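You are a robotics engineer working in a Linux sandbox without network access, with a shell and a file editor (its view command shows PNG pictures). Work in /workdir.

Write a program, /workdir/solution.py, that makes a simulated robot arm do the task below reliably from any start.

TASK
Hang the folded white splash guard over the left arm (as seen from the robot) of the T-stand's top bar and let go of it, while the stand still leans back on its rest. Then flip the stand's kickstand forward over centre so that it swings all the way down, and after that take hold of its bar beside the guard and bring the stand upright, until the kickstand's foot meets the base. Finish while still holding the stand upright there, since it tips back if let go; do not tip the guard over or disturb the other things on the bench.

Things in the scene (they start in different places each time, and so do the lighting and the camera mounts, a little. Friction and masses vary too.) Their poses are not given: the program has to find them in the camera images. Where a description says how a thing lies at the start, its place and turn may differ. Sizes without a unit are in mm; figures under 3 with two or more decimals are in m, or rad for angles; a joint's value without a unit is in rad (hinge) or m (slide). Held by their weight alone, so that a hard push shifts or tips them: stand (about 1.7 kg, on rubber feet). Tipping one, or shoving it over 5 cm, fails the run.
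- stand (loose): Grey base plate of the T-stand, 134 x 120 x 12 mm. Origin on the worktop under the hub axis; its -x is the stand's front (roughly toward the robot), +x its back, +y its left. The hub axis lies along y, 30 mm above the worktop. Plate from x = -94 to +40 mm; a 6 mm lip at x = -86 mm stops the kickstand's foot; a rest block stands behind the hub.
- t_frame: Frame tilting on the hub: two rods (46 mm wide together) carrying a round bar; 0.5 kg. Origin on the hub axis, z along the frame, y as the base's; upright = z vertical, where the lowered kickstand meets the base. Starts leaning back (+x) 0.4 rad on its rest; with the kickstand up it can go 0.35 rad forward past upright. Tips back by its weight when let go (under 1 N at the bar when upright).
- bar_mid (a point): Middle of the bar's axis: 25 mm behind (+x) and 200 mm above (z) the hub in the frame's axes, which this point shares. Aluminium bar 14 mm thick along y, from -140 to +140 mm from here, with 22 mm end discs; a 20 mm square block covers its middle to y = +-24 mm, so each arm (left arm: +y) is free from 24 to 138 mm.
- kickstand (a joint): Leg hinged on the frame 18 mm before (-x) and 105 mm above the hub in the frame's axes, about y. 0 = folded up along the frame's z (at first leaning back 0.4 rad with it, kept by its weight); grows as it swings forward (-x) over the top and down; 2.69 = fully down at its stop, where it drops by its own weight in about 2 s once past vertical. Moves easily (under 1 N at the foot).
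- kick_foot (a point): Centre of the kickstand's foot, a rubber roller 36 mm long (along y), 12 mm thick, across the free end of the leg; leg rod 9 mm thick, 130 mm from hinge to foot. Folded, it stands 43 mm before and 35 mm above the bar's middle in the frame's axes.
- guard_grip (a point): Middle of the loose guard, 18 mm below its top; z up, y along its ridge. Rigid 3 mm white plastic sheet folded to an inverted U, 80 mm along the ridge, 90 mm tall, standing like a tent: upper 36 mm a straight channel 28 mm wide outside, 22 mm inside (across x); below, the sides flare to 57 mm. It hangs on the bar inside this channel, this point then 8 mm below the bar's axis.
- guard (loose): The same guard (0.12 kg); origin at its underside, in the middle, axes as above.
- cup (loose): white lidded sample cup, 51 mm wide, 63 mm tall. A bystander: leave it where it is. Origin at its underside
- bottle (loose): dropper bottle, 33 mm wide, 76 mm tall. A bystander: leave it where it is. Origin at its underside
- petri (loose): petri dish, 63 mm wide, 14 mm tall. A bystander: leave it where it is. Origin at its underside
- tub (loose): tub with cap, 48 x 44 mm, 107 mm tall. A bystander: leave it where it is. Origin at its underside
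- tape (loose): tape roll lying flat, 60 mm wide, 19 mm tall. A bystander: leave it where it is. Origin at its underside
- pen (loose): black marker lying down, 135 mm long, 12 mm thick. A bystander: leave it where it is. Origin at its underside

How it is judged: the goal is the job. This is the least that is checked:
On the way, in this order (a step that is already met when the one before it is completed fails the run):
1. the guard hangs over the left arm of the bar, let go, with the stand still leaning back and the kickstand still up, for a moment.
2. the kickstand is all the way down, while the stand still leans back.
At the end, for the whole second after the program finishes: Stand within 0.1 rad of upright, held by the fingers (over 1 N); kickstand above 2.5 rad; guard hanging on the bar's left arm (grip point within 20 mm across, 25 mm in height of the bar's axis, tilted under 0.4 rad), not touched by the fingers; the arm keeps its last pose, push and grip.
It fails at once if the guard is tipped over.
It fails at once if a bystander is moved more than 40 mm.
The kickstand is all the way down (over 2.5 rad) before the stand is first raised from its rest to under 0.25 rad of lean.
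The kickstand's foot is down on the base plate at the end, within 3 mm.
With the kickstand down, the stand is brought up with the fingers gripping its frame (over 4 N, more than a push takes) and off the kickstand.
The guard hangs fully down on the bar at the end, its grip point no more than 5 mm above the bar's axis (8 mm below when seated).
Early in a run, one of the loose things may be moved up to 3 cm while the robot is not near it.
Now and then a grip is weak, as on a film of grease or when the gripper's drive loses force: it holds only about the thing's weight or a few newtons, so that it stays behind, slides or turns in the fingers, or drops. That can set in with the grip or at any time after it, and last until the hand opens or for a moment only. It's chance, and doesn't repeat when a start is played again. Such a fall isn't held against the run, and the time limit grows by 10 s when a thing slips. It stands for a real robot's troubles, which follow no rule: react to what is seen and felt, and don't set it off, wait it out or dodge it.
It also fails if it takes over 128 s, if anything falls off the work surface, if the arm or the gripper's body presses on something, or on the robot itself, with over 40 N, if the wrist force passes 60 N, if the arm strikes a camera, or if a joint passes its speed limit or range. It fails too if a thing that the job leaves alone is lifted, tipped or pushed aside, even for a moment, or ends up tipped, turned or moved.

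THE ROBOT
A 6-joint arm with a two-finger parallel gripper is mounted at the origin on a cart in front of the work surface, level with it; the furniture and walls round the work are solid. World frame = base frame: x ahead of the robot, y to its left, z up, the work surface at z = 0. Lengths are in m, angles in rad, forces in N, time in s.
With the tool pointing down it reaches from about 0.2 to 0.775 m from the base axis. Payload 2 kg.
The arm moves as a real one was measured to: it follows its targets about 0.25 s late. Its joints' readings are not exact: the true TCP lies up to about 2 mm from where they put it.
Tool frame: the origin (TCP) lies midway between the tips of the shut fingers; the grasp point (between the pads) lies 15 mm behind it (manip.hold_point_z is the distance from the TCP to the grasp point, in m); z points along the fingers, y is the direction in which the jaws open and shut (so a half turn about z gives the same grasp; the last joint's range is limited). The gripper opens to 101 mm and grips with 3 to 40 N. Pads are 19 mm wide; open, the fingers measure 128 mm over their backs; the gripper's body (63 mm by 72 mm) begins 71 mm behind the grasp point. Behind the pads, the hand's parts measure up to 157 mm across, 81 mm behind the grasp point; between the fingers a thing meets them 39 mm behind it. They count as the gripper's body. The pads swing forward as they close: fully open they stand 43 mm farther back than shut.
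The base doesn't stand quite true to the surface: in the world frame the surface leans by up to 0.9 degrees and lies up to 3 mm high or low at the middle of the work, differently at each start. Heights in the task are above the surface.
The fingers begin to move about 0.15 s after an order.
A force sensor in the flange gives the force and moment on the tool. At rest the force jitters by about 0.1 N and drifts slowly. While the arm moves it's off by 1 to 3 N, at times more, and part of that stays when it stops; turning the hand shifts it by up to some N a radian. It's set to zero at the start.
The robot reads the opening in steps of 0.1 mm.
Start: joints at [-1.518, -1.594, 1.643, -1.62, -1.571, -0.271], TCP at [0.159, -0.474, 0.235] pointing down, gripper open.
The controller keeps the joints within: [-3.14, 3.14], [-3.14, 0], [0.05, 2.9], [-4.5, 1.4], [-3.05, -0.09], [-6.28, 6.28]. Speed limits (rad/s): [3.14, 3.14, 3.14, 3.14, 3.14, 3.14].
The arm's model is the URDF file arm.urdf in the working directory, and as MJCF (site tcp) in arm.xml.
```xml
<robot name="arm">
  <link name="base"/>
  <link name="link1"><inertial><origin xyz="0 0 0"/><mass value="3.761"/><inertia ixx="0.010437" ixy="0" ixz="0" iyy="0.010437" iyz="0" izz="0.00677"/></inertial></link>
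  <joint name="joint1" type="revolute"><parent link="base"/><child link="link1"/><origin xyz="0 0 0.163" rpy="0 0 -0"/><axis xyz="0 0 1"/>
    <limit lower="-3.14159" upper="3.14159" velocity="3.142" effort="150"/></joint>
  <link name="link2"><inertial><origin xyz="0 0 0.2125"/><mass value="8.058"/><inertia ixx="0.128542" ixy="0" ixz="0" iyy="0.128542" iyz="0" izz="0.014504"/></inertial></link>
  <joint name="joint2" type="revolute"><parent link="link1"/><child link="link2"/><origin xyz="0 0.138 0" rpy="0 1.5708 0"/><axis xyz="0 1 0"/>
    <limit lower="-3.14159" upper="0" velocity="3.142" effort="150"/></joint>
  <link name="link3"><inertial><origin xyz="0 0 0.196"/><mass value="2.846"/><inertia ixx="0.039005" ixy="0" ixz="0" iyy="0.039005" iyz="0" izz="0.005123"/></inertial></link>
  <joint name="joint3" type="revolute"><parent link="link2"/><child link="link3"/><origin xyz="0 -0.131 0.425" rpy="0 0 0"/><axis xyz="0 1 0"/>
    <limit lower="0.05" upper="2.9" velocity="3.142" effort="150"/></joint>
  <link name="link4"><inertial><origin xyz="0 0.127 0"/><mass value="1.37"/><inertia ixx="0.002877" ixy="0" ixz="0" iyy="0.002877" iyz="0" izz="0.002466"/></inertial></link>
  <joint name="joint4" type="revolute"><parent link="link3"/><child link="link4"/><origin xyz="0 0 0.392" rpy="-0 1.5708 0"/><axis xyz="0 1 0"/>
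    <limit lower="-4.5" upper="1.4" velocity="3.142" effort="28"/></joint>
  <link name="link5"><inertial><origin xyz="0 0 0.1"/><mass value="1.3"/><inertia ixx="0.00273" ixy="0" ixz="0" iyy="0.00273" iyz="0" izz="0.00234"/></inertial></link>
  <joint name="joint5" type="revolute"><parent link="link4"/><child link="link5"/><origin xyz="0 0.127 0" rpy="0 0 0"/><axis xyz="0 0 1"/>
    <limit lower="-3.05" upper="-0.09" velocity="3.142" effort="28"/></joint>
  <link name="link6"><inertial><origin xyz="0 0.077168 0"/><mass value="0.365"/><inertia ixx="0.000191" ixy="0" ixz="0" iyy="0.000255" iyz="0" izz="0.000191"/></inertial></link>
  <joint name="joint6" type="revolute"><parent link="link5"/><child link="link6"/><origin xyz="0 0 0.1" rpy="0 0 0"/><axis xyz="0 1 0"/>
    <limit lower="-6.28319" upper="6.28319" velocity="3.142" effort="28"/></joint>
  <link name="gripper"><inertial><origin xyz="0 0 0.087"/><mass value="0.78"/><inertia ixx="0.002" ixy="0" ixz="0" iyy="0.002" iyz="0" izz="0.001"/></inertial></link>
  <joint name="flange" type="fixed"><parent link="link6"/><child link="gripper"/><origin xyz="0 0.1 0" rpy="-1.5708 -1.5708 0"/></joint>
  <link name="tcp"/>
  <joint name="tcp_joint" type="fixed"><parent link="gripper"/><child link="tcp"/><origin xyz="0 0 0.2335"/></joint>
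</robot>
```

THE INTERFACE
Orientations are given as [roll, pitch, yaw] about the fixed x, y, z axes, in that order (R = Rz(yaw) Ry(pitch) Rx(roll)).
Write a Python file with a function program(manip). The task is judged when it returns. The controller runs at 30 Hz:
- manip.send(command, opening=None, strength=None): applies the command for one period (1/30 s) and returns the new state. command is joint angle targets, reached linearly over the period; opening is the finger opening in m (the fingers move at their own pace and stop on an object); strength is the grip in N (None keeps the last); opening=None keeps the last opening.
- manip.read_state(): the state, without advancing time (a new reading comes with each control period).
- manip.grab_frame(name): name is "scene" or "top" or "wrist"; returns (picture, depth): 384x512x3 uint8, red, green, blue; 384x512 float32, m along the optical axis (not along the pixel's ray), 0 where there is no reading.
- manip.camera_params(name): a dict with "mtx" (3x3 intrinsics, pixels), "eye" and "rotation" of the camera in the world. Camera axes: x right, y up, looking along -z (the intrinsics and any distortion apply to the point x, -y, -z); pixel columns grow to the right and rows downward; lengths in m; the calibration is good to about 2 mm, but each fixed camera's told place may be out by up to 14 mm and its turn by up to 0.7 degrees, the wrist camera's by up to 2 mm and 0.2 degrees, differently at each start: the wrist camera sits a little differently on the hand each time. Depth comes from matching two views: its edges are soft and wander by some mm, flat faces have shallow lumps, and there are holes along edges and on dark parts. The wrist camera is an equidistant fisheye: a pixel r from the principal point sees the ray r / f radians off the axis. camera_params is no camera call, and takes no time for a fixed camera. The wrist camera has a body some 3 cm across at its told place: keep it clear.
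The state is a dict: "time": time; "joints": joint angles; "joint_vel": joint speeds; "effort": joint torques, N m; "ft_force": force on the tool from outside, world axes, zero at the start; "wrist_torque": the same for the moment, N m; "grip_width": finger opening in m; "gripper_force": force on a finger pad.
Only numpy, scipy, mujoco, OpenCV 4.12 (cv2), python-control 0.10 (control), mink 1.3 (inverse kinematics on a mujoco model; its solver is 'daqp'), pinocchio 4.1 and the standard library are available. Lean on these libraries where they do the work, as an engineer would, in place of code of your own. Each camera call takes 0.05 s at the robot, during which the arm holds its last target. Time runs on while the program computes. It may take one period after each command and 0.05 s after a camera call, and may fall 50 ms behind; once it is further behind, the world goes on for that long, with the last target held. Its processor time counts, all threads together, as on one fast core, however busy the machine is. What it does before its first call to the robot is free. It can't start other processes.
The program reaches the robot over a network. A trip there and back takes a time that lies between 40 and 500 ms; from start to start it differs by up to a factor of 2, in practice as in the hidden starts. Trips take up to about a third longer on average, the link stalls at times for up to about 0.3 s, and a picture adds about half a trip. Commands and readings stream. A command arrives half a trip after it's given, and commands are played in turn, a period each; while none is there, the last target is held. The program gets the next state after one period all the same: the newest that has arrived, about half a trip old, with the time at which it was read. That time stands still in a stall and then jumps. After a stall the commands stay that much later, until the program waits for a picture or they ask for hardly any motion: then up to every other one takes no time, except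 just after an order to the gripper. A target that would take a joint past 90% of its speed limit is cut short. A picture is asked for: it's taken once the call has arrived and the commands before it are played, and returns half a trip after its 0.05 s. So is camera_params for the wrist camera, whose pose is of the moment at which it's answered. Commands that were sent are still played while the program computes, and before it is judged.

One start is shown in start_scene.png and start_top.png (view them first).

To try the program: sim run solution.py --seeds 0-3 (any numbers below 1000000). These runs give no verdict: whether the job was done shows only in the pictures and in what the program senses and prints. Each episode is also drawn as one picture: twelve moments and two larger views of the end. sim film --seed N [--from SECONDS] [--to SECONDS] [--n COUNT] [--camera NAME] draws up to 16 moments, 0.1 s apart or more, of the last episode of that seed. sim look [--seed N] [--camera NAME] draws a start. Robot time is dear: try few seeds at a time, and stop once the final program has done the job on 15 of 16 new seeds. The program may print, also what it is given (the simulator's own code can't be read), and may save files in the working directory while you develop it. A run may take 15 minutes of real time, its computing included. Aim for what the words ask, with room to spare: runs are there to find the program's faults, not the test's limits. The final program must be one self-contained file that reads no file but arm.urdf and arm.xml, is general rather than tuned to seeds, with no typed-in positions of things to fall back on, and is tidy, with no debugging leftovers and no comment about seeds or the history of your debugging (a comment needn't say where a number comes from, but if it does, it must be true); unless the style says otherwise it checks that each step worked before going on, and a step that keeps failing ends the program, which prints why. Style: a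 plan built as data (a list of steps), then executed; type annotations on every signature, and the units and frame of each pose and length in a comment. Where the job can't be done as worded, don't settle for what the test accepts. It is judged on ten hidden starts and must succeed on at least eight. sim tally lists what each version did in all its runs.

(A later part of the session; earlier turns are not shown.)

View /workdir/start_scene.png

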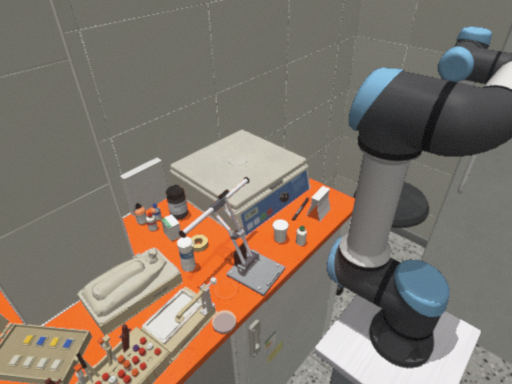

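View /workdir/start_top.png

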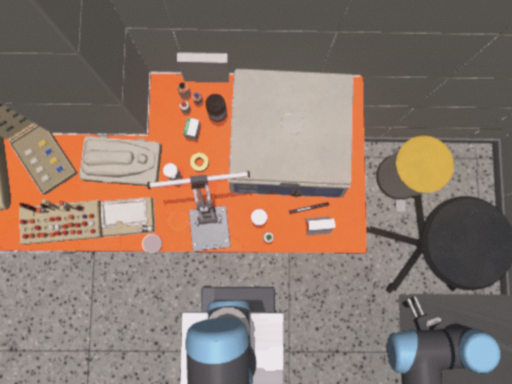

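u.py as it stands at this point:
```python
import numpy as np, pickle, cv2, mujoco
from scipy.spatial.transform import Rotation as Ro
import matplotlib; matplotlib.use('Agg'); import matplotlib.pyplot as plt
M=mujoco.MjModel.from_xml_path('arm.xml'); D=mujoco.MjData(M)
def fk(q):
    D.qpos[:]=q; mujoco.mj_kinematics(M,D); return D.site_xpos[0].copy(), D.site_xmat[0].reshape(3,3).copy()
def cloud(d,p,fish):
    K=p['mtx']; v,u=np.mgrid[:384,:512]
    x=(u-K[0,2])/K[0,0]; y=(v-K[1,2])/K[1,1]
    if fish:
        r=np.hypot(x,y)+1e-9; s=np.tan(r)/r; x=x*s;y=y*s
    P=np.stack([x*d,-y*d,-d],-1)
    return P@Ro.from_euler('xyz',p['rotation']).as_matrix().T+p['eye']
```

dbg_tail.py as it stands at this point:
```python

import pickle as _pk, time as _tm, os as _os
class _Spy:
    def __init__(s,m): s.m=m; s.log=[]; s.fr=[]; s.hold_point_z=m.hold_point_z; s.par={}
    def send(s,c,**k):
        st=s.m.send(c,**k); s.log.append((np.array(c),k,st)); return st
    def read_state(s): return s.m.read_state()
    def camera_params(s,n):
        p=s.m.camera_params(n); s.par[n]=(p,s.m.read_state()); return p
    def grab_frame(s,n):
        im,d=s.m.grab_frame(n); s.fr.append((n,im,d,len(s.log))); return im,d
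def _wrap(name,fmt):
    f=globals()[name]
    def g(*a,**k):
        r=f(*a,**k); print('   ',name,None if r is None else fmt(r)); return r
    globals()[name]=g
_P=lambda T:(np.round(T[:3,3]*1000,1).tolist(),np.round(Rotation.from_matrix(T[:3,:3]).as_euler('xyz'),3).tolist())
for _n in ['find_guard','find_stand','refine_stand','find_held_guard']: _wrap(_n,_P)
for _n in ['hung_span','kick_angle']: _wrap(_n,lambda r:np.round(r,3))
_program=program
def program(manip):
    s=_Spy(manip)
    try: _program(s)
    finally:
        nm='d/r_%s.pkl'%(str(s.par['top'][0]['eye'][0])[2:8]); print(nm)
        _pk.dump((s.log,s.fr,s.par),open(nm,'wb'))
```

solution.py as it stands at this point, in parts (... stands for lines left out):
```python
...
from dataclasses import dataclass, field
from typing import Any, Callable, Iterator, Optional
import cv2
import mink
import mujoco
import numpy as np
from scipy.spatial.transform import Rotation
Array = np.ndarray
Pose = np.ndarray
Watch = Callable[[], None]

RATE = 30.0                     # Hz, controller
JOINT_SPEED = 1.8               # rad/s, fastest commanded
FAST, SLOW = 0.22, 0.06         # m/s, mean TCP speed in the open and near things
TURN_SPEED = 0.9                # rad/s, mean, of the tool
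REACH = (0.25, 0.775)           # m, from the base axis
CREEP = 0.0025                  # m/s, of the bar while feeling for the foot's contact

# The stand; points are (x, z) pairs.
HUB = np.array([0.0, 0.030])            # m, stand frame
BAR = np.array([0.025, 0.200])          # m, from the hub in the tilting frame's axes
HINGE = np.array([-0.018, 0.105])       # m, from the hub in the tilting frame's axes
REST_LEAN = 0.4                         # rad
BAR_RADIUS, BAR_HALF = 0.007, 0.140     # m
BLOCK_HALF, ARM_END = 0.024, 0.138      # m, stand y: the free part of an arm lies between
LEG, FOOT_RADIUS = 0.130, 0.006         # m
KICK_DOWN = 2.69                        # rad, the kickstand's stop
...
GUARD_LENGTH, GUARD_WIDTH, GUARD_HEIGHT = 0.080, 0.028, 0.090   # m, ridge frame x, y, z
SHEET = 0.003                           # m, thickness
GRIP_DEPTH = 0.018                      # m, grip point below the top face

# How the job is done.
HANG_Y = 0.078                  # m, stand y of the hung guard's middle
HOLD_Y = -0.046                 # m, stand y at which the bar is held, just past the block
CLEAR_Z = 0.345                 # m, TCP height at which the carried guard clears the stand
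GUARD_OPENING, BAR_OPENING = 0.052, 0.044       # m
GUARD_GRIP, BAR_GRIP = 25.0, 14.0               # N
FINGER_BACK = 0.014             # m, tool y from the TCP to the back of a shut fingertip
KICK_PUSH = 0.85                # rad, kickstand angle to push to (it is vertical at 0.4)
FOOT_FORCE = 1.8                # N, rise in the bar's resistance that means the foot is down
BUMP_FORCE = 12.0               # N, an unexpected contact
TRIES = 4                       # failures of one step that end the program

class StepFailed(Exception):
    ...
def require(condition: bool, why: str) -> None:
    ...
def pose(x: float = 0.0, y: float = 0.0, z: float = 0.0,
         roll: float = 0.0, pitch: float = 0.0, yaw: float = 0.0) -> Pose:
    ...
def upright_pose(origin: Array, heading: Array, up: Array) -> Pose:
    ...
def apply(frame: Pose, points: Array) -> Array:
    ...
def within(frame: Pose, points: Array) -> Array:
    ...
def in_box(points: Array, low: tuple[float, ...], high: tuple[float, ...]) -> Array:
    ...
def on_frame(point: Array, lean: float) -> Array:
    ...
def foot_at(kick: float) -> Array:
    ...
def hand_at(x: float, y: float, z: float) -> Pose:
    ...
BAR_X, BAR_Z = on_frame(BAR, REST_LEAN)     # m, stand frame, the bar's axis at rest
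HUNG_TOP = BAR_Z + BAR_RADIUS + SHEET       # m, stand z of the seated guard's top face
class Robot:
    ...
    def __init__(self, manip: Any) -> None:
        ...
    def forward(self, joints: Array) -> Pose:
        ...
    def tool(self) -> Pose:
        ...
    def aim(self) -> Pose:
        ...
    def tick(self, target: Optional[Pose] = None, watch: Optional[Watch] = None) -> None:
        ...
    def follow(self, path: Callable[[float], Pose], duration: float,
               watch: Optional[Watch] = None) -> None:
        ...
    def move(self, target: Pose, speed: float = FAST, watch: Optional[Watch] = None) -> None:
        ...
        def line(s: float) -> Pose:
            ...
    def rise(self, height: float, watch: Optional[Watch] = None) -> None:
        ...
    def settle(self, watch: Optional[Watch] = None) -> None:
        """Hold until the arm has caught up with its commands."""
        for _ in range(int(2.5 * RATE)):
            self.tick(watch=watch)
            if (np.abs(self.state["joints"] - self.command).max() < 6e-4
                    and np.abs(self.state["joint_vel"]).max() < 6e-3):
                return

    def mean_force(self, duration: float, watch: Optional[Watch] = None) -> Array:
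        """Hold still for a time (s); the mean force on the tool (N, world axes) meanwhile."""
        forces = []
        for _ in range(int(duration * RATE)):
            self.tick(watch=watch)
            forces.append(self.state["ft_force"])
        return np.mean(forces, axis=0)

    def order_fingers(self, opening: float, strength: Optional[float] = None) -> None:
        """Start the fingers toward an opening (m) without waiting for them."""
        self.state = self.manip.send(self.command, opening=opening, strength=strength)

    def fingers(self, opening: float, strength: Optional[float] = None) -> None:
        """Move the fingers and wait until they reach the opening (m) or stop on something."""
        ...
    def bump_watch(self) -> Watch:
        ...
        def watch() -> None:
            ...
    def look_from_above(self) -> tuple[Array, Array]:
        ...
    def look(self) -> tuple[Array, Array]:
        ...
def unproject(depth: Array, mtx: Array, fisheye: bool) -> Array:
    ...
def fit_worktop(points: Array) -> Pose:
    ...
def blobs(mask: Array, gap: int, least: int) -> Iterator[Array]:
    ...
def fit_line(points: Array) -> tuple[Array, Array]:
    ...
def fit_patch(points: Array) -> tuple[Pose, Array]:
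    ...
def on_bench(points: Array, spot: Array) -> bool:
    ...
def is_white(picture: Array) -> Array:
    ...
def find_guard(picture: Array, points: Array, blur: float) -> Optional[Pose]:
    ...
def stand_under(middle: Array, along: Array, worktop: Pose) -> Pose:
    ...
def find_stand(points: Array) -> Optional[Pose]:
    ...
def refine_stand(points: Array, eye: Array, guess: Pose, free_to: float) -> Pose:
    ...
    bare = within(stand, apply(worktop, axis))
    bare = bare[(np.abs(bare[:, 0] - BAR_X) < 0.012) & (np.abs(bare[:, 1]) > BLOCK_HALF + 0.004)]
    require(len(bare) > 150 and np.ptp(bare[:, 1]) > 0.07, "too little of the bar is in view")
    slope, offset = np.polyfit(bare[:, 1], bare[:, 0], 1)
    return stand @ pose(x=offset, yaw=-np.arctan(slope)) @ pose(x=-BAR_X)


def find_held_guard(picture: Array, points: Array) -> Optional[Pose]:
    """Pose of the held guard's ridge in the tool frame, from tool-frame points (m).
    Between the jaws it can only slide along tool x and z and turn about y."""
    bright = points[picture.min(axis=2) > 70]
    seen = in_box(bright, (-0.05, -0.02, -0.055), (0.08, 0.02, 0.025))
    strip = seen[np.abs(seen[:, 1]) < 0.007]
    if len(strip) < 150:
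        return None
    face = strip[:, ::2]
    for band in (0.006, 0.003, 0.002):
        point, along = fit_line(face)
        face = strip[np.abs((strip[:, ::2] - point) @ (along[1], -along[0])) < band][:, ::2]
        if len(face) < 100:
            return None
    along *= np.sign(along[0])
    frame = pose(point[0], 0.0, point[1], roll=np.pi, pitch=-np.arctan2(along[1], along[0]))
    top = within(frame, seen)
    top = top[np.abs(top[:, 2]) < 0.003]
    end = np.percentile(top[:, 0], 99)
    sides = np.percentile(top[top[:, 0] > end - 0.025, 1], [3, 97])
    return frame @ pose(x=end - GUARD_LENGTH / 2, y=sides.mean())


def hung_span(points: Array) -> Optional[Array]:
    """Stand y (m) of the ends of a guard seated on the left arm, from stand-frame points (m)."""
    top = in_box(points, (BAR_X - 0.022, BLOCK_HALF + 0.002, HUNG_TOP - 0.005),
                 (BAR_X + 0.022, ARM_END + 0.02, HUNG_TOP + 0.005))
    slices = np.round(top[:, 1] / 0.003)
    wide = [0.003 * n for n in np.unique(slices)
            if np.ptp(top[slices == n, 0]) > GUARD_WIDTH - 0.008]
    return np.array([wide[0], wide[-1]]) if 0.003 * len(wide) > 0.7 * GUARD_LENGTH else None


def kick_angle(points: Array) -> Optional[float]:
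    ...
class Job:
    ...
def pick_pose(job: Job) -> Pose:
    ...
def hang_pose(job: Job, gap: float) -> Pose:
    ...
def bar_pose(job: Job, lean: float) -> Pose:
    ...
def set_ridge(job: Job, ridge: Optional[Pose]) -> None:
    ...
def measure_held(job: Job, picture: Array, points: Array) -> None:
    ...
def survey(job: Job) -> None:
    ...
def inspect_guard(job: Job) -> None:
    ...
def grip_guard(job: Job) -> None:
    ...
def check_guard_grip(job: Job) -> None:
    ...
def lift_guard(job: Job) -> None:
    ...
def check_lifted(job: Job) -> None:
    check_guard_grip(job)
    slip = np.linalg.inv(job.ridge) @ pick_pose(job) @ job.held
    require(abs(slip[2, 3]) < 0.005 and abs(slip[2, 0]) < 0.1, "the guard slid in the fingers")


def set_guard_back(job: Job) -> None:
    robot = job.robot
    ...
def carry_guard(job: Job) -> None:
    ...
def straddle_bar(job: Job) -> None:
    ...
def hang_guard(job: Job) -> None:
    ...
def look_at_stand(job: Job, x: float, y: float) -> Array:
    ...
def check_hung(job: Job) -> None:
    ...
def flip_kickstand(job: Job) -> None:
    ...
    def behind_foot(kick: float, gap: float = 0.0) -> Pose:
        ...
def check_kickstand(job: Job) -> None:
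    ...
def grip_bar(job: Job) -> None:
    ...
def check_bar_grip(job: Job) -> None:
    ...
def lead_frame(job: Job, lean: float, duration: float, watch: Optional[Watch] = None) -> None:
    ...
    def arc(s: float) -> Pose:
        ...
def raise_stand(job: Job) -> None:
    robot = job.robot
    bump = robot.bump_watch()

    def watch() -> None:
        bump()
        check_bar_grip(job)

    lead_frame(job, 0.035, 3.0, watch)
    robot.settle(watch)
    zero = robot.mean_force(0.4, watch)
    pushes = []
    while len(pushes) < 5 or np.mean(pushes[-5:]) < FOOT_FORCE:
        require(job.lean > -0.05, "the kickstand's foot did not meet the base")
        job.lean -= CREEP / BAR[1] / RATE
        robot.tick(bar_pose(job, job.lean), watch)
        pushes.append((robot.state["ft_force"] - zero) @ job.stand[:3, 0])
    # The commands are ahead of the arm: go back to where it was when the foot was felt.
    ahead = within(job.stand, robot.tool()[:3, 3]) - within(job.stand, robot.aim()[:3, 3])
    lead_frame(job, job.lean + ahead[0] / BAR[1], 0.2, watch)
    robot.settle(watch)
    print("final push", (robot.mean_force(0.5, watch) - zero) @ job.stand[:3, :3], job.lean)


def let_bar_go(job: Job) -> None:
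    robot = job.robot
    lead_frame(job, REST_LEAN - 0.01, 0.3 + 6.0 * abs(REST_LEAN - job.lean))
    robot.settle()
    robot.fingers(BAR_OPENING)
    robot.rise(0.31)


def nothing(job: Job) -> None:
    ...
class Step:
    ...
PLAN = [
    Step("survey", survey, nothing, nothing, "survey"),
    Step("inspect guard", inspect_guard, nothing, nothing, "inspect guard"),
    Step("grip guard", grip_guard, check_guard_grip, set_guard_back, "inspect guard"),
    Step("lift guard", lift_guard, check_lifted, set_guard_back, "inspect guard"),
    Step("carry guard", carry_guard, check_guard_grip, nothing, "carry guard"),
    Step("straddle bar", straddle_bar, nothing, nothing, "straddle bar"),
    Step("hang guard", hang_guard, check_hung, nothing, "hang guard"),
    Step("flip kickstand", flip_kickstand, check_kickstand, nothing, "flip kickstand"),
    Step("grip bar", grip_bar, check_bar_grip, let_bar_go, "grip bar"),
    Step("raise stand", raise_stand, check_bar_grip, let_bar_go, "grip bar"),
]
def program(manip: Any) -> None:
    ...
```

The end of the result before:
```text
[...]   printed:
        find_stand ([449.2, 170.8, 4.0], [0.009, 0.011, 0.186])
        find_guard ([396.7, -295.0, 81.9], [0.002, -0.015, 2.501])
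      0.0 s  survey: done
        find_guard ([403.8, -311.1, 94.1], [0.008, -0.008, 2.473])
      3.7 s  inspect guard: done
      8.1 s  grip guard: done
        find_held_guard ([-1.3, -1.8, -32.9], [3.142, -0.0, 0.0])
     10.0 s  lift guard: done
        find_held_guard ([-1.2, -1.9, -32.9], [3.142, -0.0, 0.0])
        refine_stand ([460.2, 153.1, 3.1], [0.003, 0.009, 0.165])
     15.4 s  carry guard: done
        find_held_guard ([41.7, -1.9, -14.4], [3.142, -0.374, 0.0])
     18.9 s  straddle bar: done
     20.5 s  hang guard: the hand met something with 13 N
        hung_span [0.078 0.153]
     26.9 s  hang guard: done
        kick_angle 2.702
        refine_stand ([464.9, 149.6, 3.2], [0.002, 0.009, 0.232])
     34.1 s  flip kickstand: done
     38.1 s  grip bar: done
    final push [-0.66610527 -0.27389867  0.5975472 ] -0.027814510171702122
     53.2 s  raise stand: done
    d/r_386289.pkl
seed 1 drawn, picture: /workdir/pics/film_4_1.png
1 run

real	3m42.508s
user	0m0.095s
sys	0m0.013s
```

```bash
cd /workdir; cat > v.py <<'E'
from u import *
import sys
log,fr,par=pickle.load(open('d/r_%s.pkl'%sys.argv[1],'rb'))
ims=[cv2.resize(x[1][...,::-1],(600,450),interpolation=cv2.INTER_CUBIC) for x in fr][int(sys.argv[2]) if len(sys.argv)>2 else 1:][:12]
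while len(ims)%3: ims.append(ims[0]*0)
cv2.imwrite('m.png',np.vstack([np.hstack(ims[i:i+3]) for i in range(0,len(ims),3)]))
t=np.array([s['time'] for _,_,s in log]);g=lambda k:np.array([s[k] for _,_,s in log])
f,a=plt.subplots(4,1,figsize=(20,14),sharex=True)
a[0].plot(t,g('ft_force'));a[1].plot(t,g('gripper_force'));a[1].plot(t,g('grip_width')*1000);a[2].plot(t,[fk(q)[0] for q in g('joints')]);a[3].plot(t,g('wrist_torque'))
for x in a:x.grid()
plt.tight_layout();plt.savefig('m2.png',dpi=90)
E
python v.py 386289
```

View /workdir/m.png

View /workdir/m2.png

View /workdir/pics/film_4_1.png

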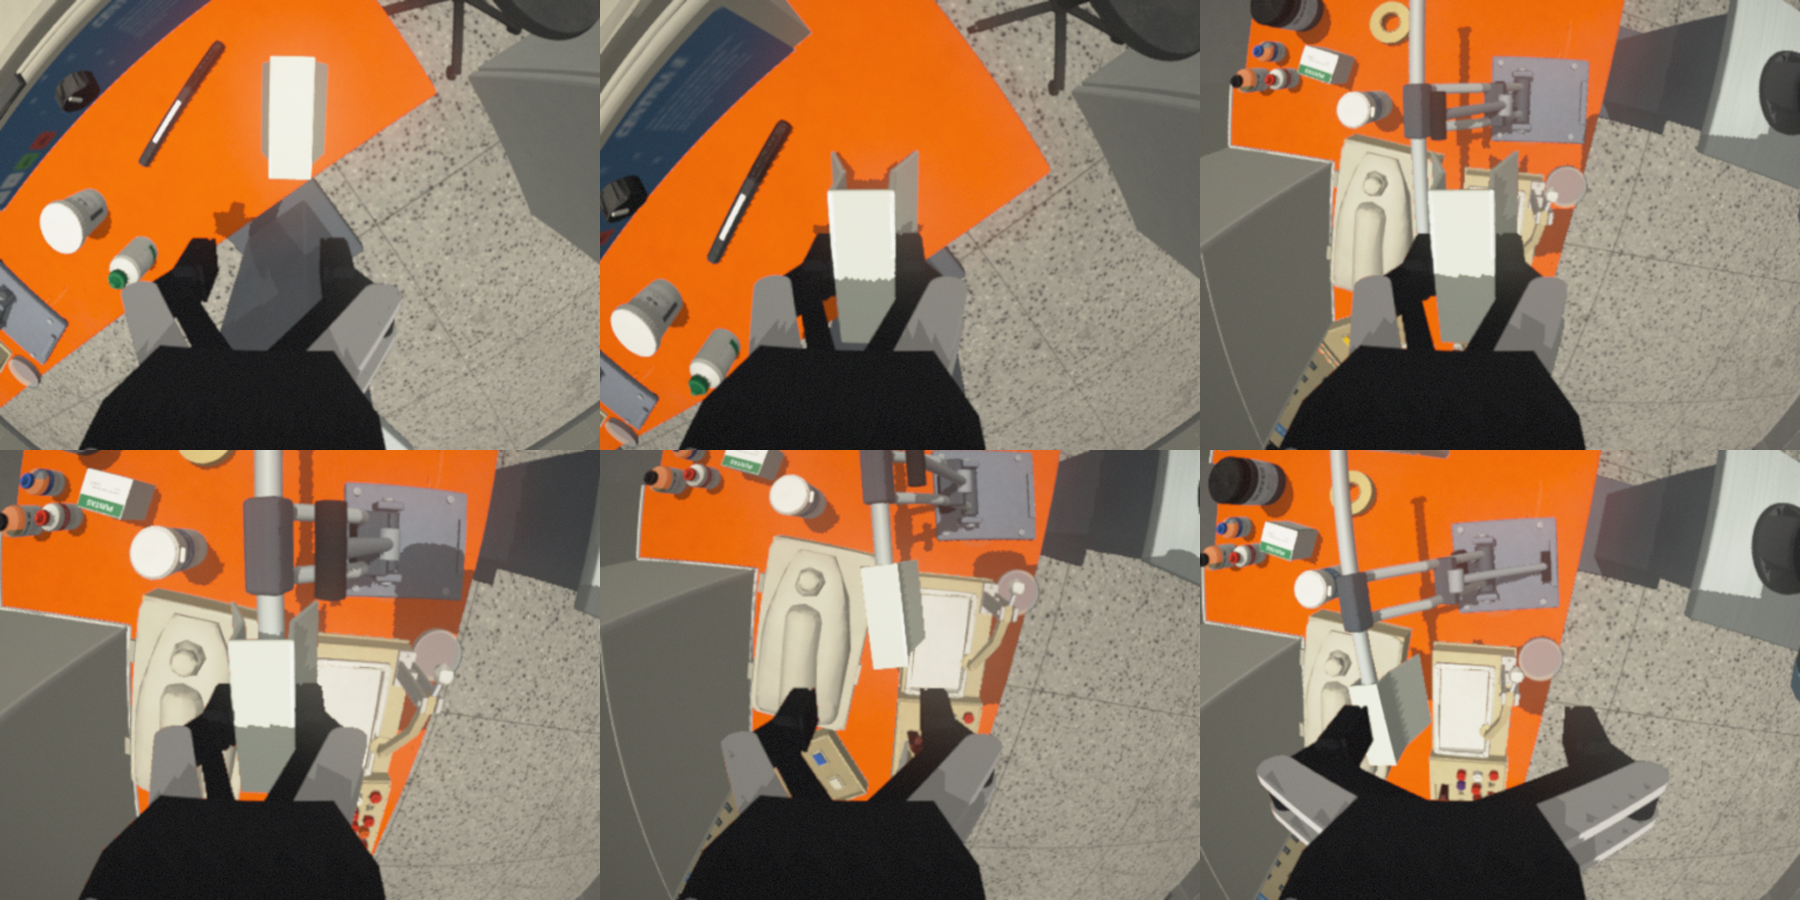

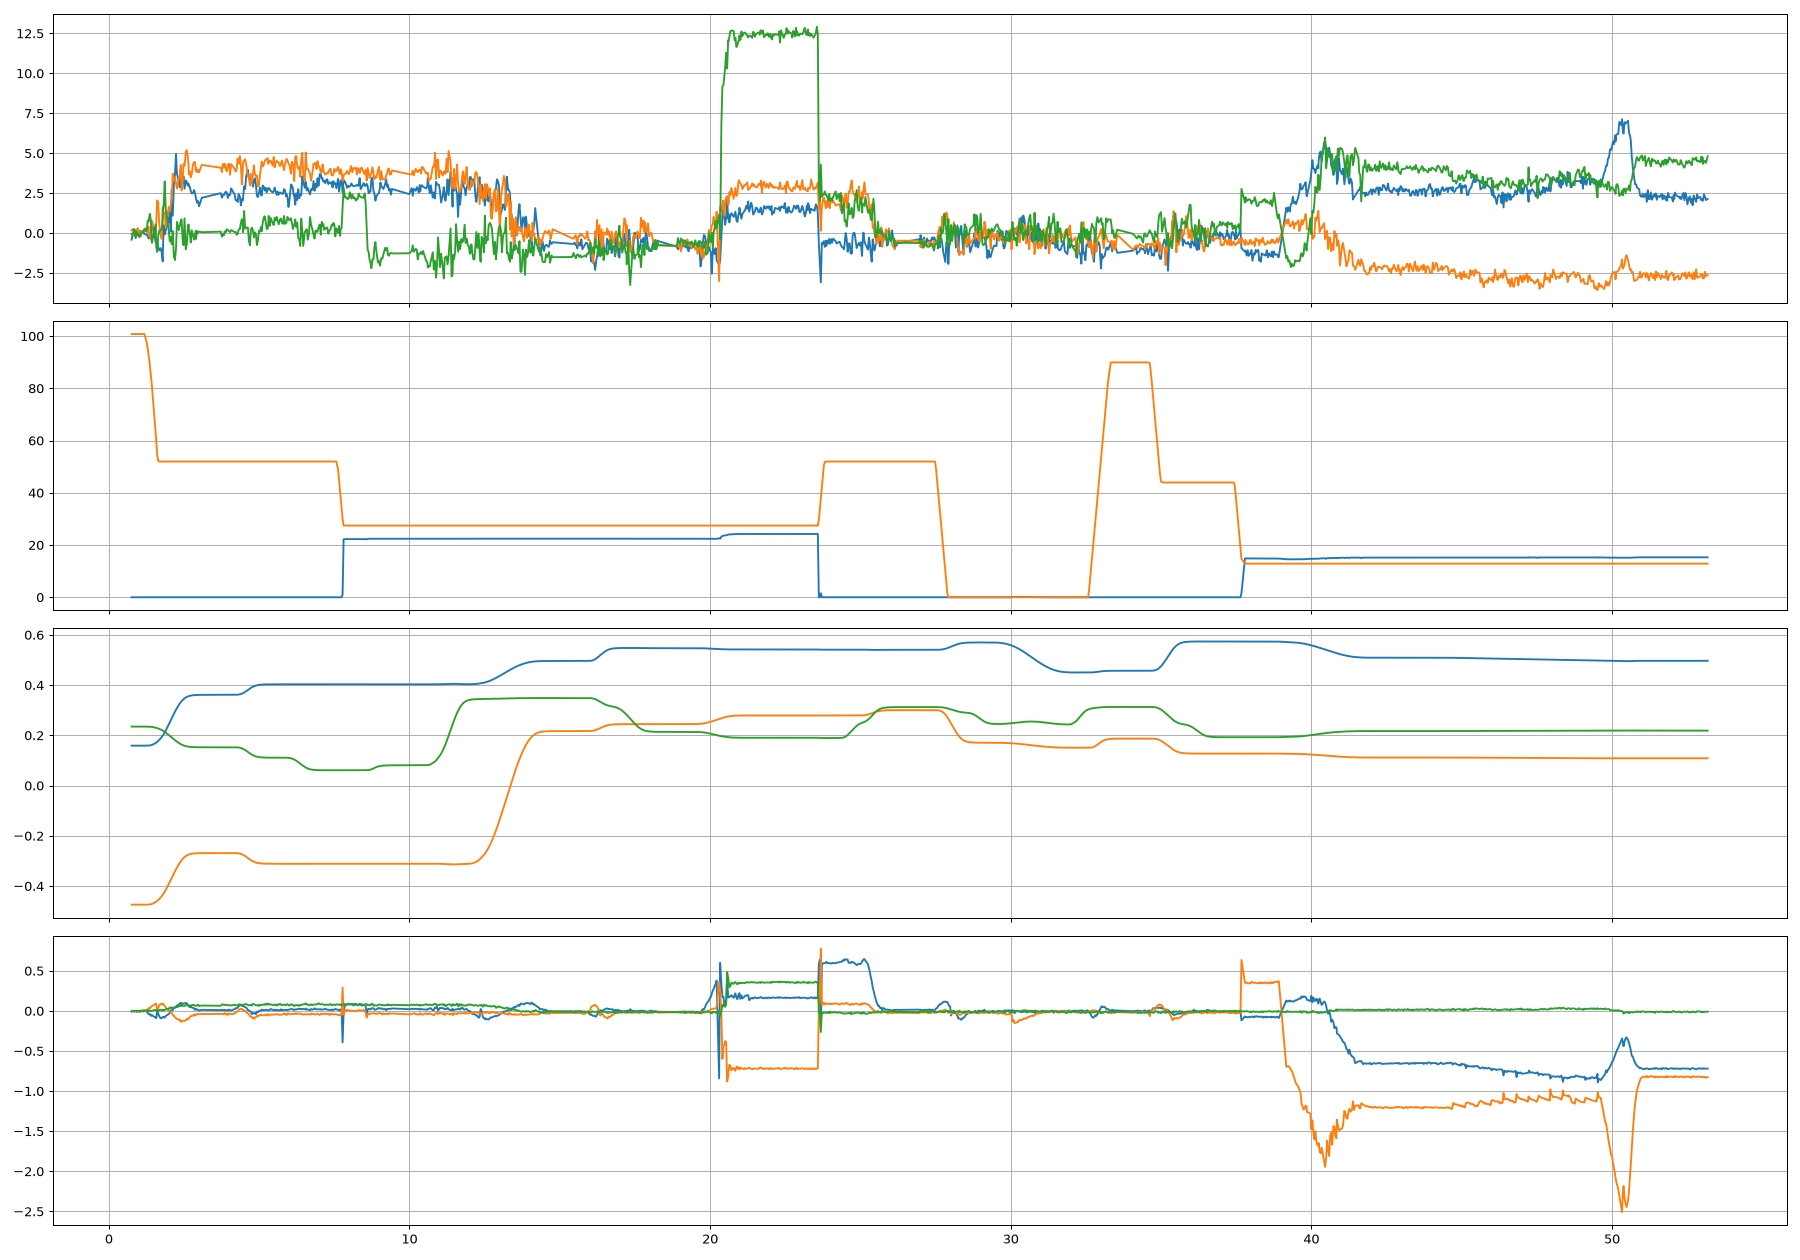

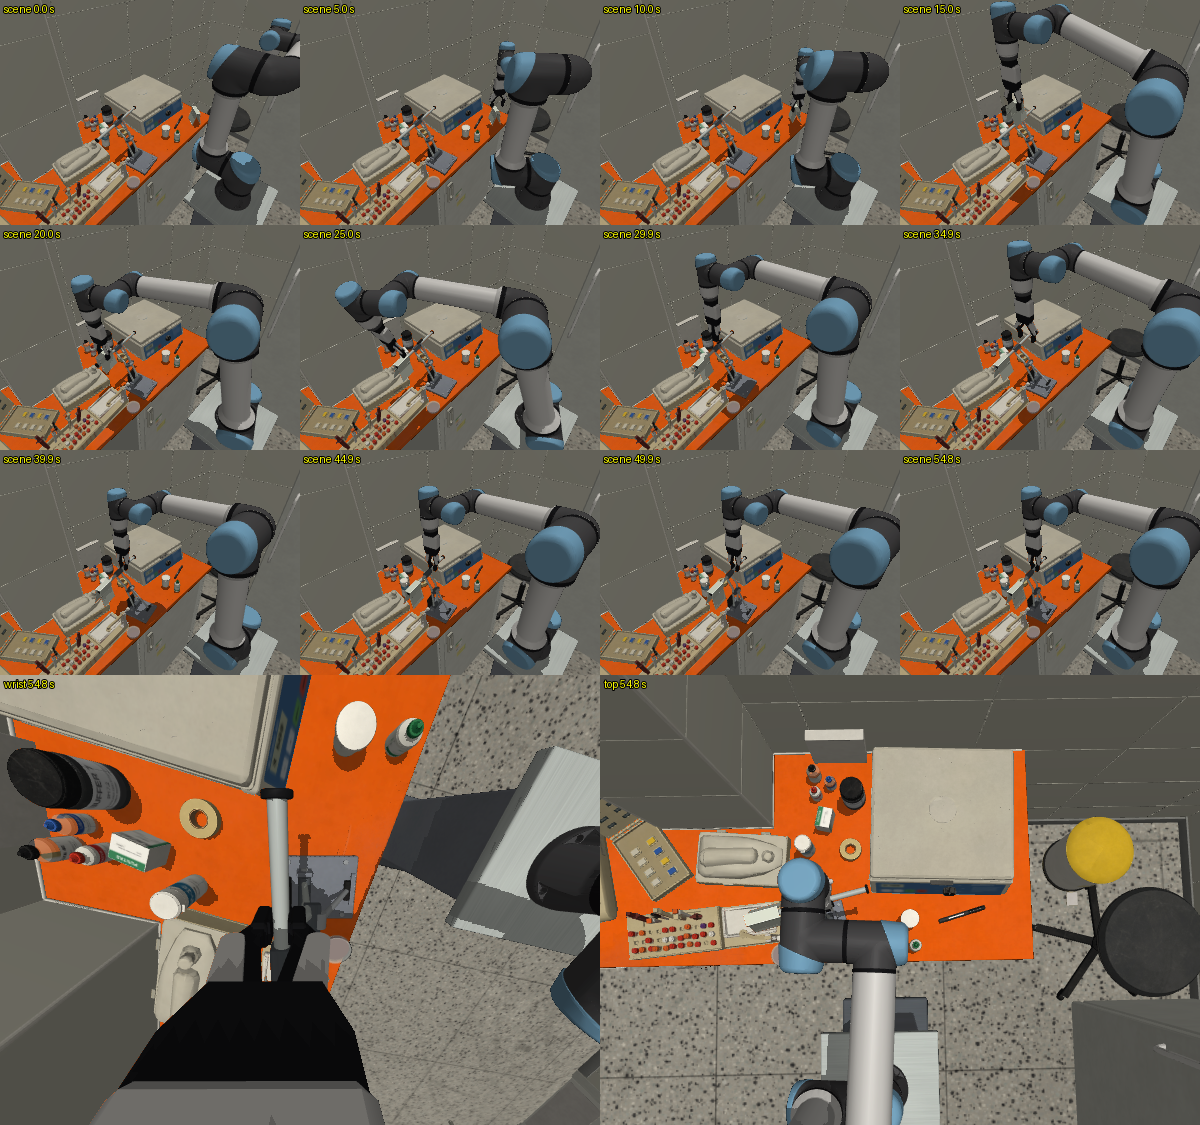

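```bash
cd /workdir; python - <<'E'
s=open('solution.py').read()
def rep(a,b,new):
    global s
    i=s.index(a); j=s.index(b,i); s=s[:i]+new+s[j:]
rep('def find_held_guard(','def hung_span(','''def find_held_guard(picture: Array, points: Array) -> Optional[Pose]:
    """Pose of the held guard's ridge in the tool frame, from tool-frame points (m).
    Between the jaws it can only slide along tool x and z and turn about y."""
    seen = in_box(points[picture.min(axis=2) > 60], (-0.06, -0.02, -0.06), (0.08, 0.02, 0.02))
    strip = seen[np.abs(seen[:, 1]) < 0.009][:, ::2]
    # The top face is the straight line through the most points; the bar may be in view too.
    face = strip[:0]
    for pitch in np.arange(-1.0, 1.0, 0.04):
        offsets = strip @ (np.sin(pitch), np.cos(pitch))
        counts, edges = np.histogram(offsets, bins=100, range=(-0.1, 0.1))
        on_line = np.abs(offsets - edges[counts.argmax()] - 0.001) < 0.002
        face = strip[on_line] if on_line.sum() > len(face) else face
    if len(face) < 1000:
        return None
    point, along = fit_line(face)
    along *= np.sign(along[0])
    frame = pose(point[0], 0.0, point[1], roll=np.pi, pitch=-np.arctan2(along[1], along[0]))
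    top = within(frame, seen)
    top = top[np.abs(top[:, 2]) < 0.003]
    beside_bar = top[np.abs(top[:, 1] - np.median(top[:, 1])) > BAR_RADIUS + 0.002]
    if len(beside_bar) < 200:
        return None
    end = np.percentile(beside_bar[:, 0], 99)
    sides = np.percentile(top[np.abs(top[:, 0] - end + 0.014) < 0.012, 1], [3, 97])
    return frame @ pose(x=end - GUARD_LENGTH / 2, y=sides.mean())


''')
rep('    def mean_force(','    def order_fingers','''    def mean_torque(self, duration: float, watch: Optional[Watch] = None) -> Array:
        """Hold still for a time (s); the mean moment on the tool (N m, world axes) meanwhile."""
        torques = []
        for _ in range(int(duration * RATE)):
            self.tick(watch=watch)
            torques.append(self.state["wrist_torque"])
        return np.mean(torques, axis=0)

''')
rep('    lead_frame(job, 0.035','def let_bar_go','''    lead_frame(job, 0.025, 3.5, watch)
    robot.settle(watch)
    # The moment at the flange shows a push on the bar far more cleanly than the force does.
    zero = robot.mean_torque(0.3, watch)
    pushes = []
    while len(pushes) < 3 or min(pushes[-3:]) < FOOT_FORCE:
        require(job.lean > -0.06, "the kickstand's foot did not meet the base")
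        job.lean -= CREEP / BAR[1] / RATE
        robot.tick(bar_pose(job, job.lean), watch)
        pushes.append((zero - robot.state["wrist_torque"]) @ job.stand[:3, 1] / GRASP_LEVER)
    # The commands are ahead of the arm: go back to where it was when the foot was felt.
    ahead = within(job.stand, robot.tool()[:3, 3]) - within(job.stand, robot.aim()[:3, 3])
    lead_frame(job, job.lean + ahead[0] / BAR[1], 0.2, watch)
    robot.settle(watch)
    print("final push", (zero - robot.mean_torque(0.5, watch)) @ job.stand[:3, 1] / GRASP_LEVER, job.lean)


''')
s=s.replace("CREEP = 0.0025 ","GRASP_LEVER = 0.22              # m, from the flange to the grasp point\nCREEP = 0.002  ")
s=s.replace("25.0, 14.0 ","25.0, 12.0 ")
s=s.replace('''    require(abs(slip[2, 3]) < 0.005 and abs(slip[2, 0]) < 0.1, "the guard slid in the fingers")
''','''    require(abs(slip[2, 3]) < 0.005 and abs(slip[2, 0]) < 0.1, "the guard slid in the fingers")
    # The jaws have centred the guard, so any sideways offset seen is the camera's own.
    job.robot.mount[1, 3] -= job.held[1, 3]
    job.held[1, 3] = 0.0
''')
open('solution.py','w').write(s)
E
cat > t2.py <<'E'
from u import *
import solution as S,sys,time
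P=lambda T:None if T is None else (np.round(T[:3,3]*1000,1).tolist(),np.round(Ro.from_matrix(T[:3,:3]).as_euler('xyz'),3).tolist())
def load(name):
    log,fr,par=pickle.load(open('d/r_%s.pkl'%name,'rb'))
    def T(q): p,R=fk(q);t=np.eye(4);t[:3,:3]=R;t[:3,3]=p;return t
    w,s=par['wrist'];mount=np.linalg.inv(T(s['joints']))@S.pose(*w['eye'],*w['rotation'])
    out=[]
    for n,im,d,k in fr:
        if n=='top':
            p=par['top'][0];out.append((n,im,S.apply(S.pose(*p['eye'],*p['rotation']),S.unproject(d,p['mtx'],False)),None,p['eye']))
        else:
            t=T(log[min(k,len(log)-1)][2]['joints']);out.append((n,im,S.apply(t@mount,S.unproject(d,w['mtx'],True)),t,(t@mount)[:3,3]))
    return out
if __name__=='__main__':
    for n,im,pts,t,eye in load(sys.argv[1])[1:]:
        t0=time.time();print(P(S.find_held_guard(im,S.within(t,pts))),time.time()-t0)
E
python t2.py 386289; cat solution.py dbg_tail.py > dbg.py; time sim run dbg.py --seeds 2-5
```

```text
None 0.0416254997253418
([-1.1, -1.9, -32.8], [3.142, -0.0, 0.0]) 0.052773475646972656
([-1.1, -2.0, -32.9], [3.142, 0.0, 0.0]) 0.05809950828552246
([-1.0, -1.9, -32.8], [3.142, -0.0, 0.0]) 0.054711341857910156
None 0.03910517692565918
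None 0.04561042785644531
seed 2: ran (8.64 s, 0.05 s of it while the program computed)
  peaks (forces smoothed over 0.04 s; joint_speed as a share of its limit): {'wrist_N': 0.38, 'joint_speed': 0.48}
  printed:
        find_stand ([459.8, 56.6, 3.2], [0.011, -0.005, -0.17])
        find_guard ([424.8, 284.0, 104.3], [0.007, 0.01, -1.543])
      0.0 s  survey: done
        find_guard None
      5.6 s  inspect guard: no standing guard is in view
        find_guard None
      6.1 s  inspect guard: no standing guard is in view
        find_guard None
      6.6 s  inspect guard: no standing guard is in view
        find_guard None
      7.1 s  inspect guard: no standing guard is in view
    Giving up: 'inspect guard' keeps failing: no standing guard is in view
    d/r_357449.pkl
seed 3: stopped at 6.99 s: the force at the wrist passed 60 N (6.99 s, 0.07 s of it while the program computed)
  peaks (forces smoothed over 0.04 s; joint_speed as a share of its limit): {'wrist_N': 60.17, 'joint_speed': 0.47}
  printed:
        find_stand ([436.8, 29.4, 5.2], [-0.004, -0.008, 0.037])
        find_guard ([414.3, -228.9, 93.1], [-0.008, 0.001, 1.243])
      0.0 s  survey: done
        find_guard ([417.0, -218.4, 88.0], [-0.016, -0.009, 1.201])
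      4.3 s  inspect guard: done
    d/r_353525.pkl
seed 4: ran (49.55 s, 0.12 s of it while the program computed)
  peaks (forces smoothed over 0.04 s; joint_speed as a share of its limit): {'wrist_N': 9.25, 'joint_speed': 0.45}
  printed:
        find_stand ([453.6, 77.3, -7.9], [-0.002, 0.01, -0.193])
        find_guard ([408.9, -355.8, 79.1], [0.005, -0.009, 2.67])
      0.0 s  survey: done
        find_guard ([427.3, -366.7, 94.7], [0.007, -0.005, 2.7])
      3.3 s  inspect guard: done
      7.4 s  grip guard: done
        find_held_guard ([-0.6, -0.8, -33.3], [3.142, -0.001, 0.0])
      9.0 s  lift guard: done
        find_held_guard ([-0.6, 0.2, -33.3], [3.142, 0.001, 0.0])
        refine_stand ([462.3, 71.7, 2.5], [-0.003, 0.005, -0.176])
     14.3 s  carry guard: done
        find_held_guard ([-0.6, 0.1, -33.3], [3.142, -0.001, 0.0])
     17.5 s  straddle bar: done
        hung_span [0.039 0.117]
     22.6 s  hang guard: done
        kick_angle 2.665
        refine_stand ([462.5, 69.4, 2.6], [-0.004, 0.004, -0.179])
     29.5 s  flip kickstand: done
     33.2 s  grip bar: done
    final push -0.8336143259670824 -0.01928484466677402
     48.0 s  raise stand: done
    d/r_384785.pkl
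seed 5: ran (49.74 s, 0.1 s of it while the program computed)
  peaks (forces smoothed over 0.04 s; joint_speed as a share of its limit): {'wrist_N': 12.8, 'joint_speed': 0.43}
  printed:
        find_stand ([463.4, -7.6, -11.5], [0.009, 0.0, -0.104])
        find_guard ([413.3, -328.7, 71.2], [-0.009, 0.0, 3.067])
      0.0 s  survey: done
        find_guard ([434.4, -344.6, 86.7], [0.011, -0.002, 0.057])
      5.0 s  inspect guard: done
      9.1 s  grip guard: done
        find_held_guard ([-1.7, -0.2, -32.9], [3.142, -0.0, 0.0])
     10.9 s  lift guard: done
        find_held_guard ([-1.3, 0.1, -32.9], [3.142, 0.001, 0.0])
        refine_stand ([459.6, -4.6, 1.2], [0.012, -0.0, -0.111])
     15.2 s  carry guard: done
        find_held_guard ([-1.4, 0.1, -32.9], [3.142, -0.0, 0.0])
     18.3 s  straddle bar: done
        hung_span [0.042 0.114]
     23.4 s  hang guard: done
        kick_angle 2.659
        refine_stand ([457.9, -7.5, 1.1], [0.012, -0.001, -0.094])
     30.4 s  flip kickstand: done
     34.1 s  grip bar: done
    final push -0.8802348022170002 -0.01183772619590601
     48.2 s  raise stand: done
    d/r_349298.pkl
seed 2 drawn, picture: /workdir/pics/film_8_2.png
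seed 3 drawn, picture: /workdir/pics/film_8_3.png
seed 4 drawn, picture: /workdir/pics/film_8_4.png
seed 5 drawn, picture: /workdir/pics/film_8_5.png
4 run

real	3m38.711s
user	0m0.053s
sys	0m0.022s
```

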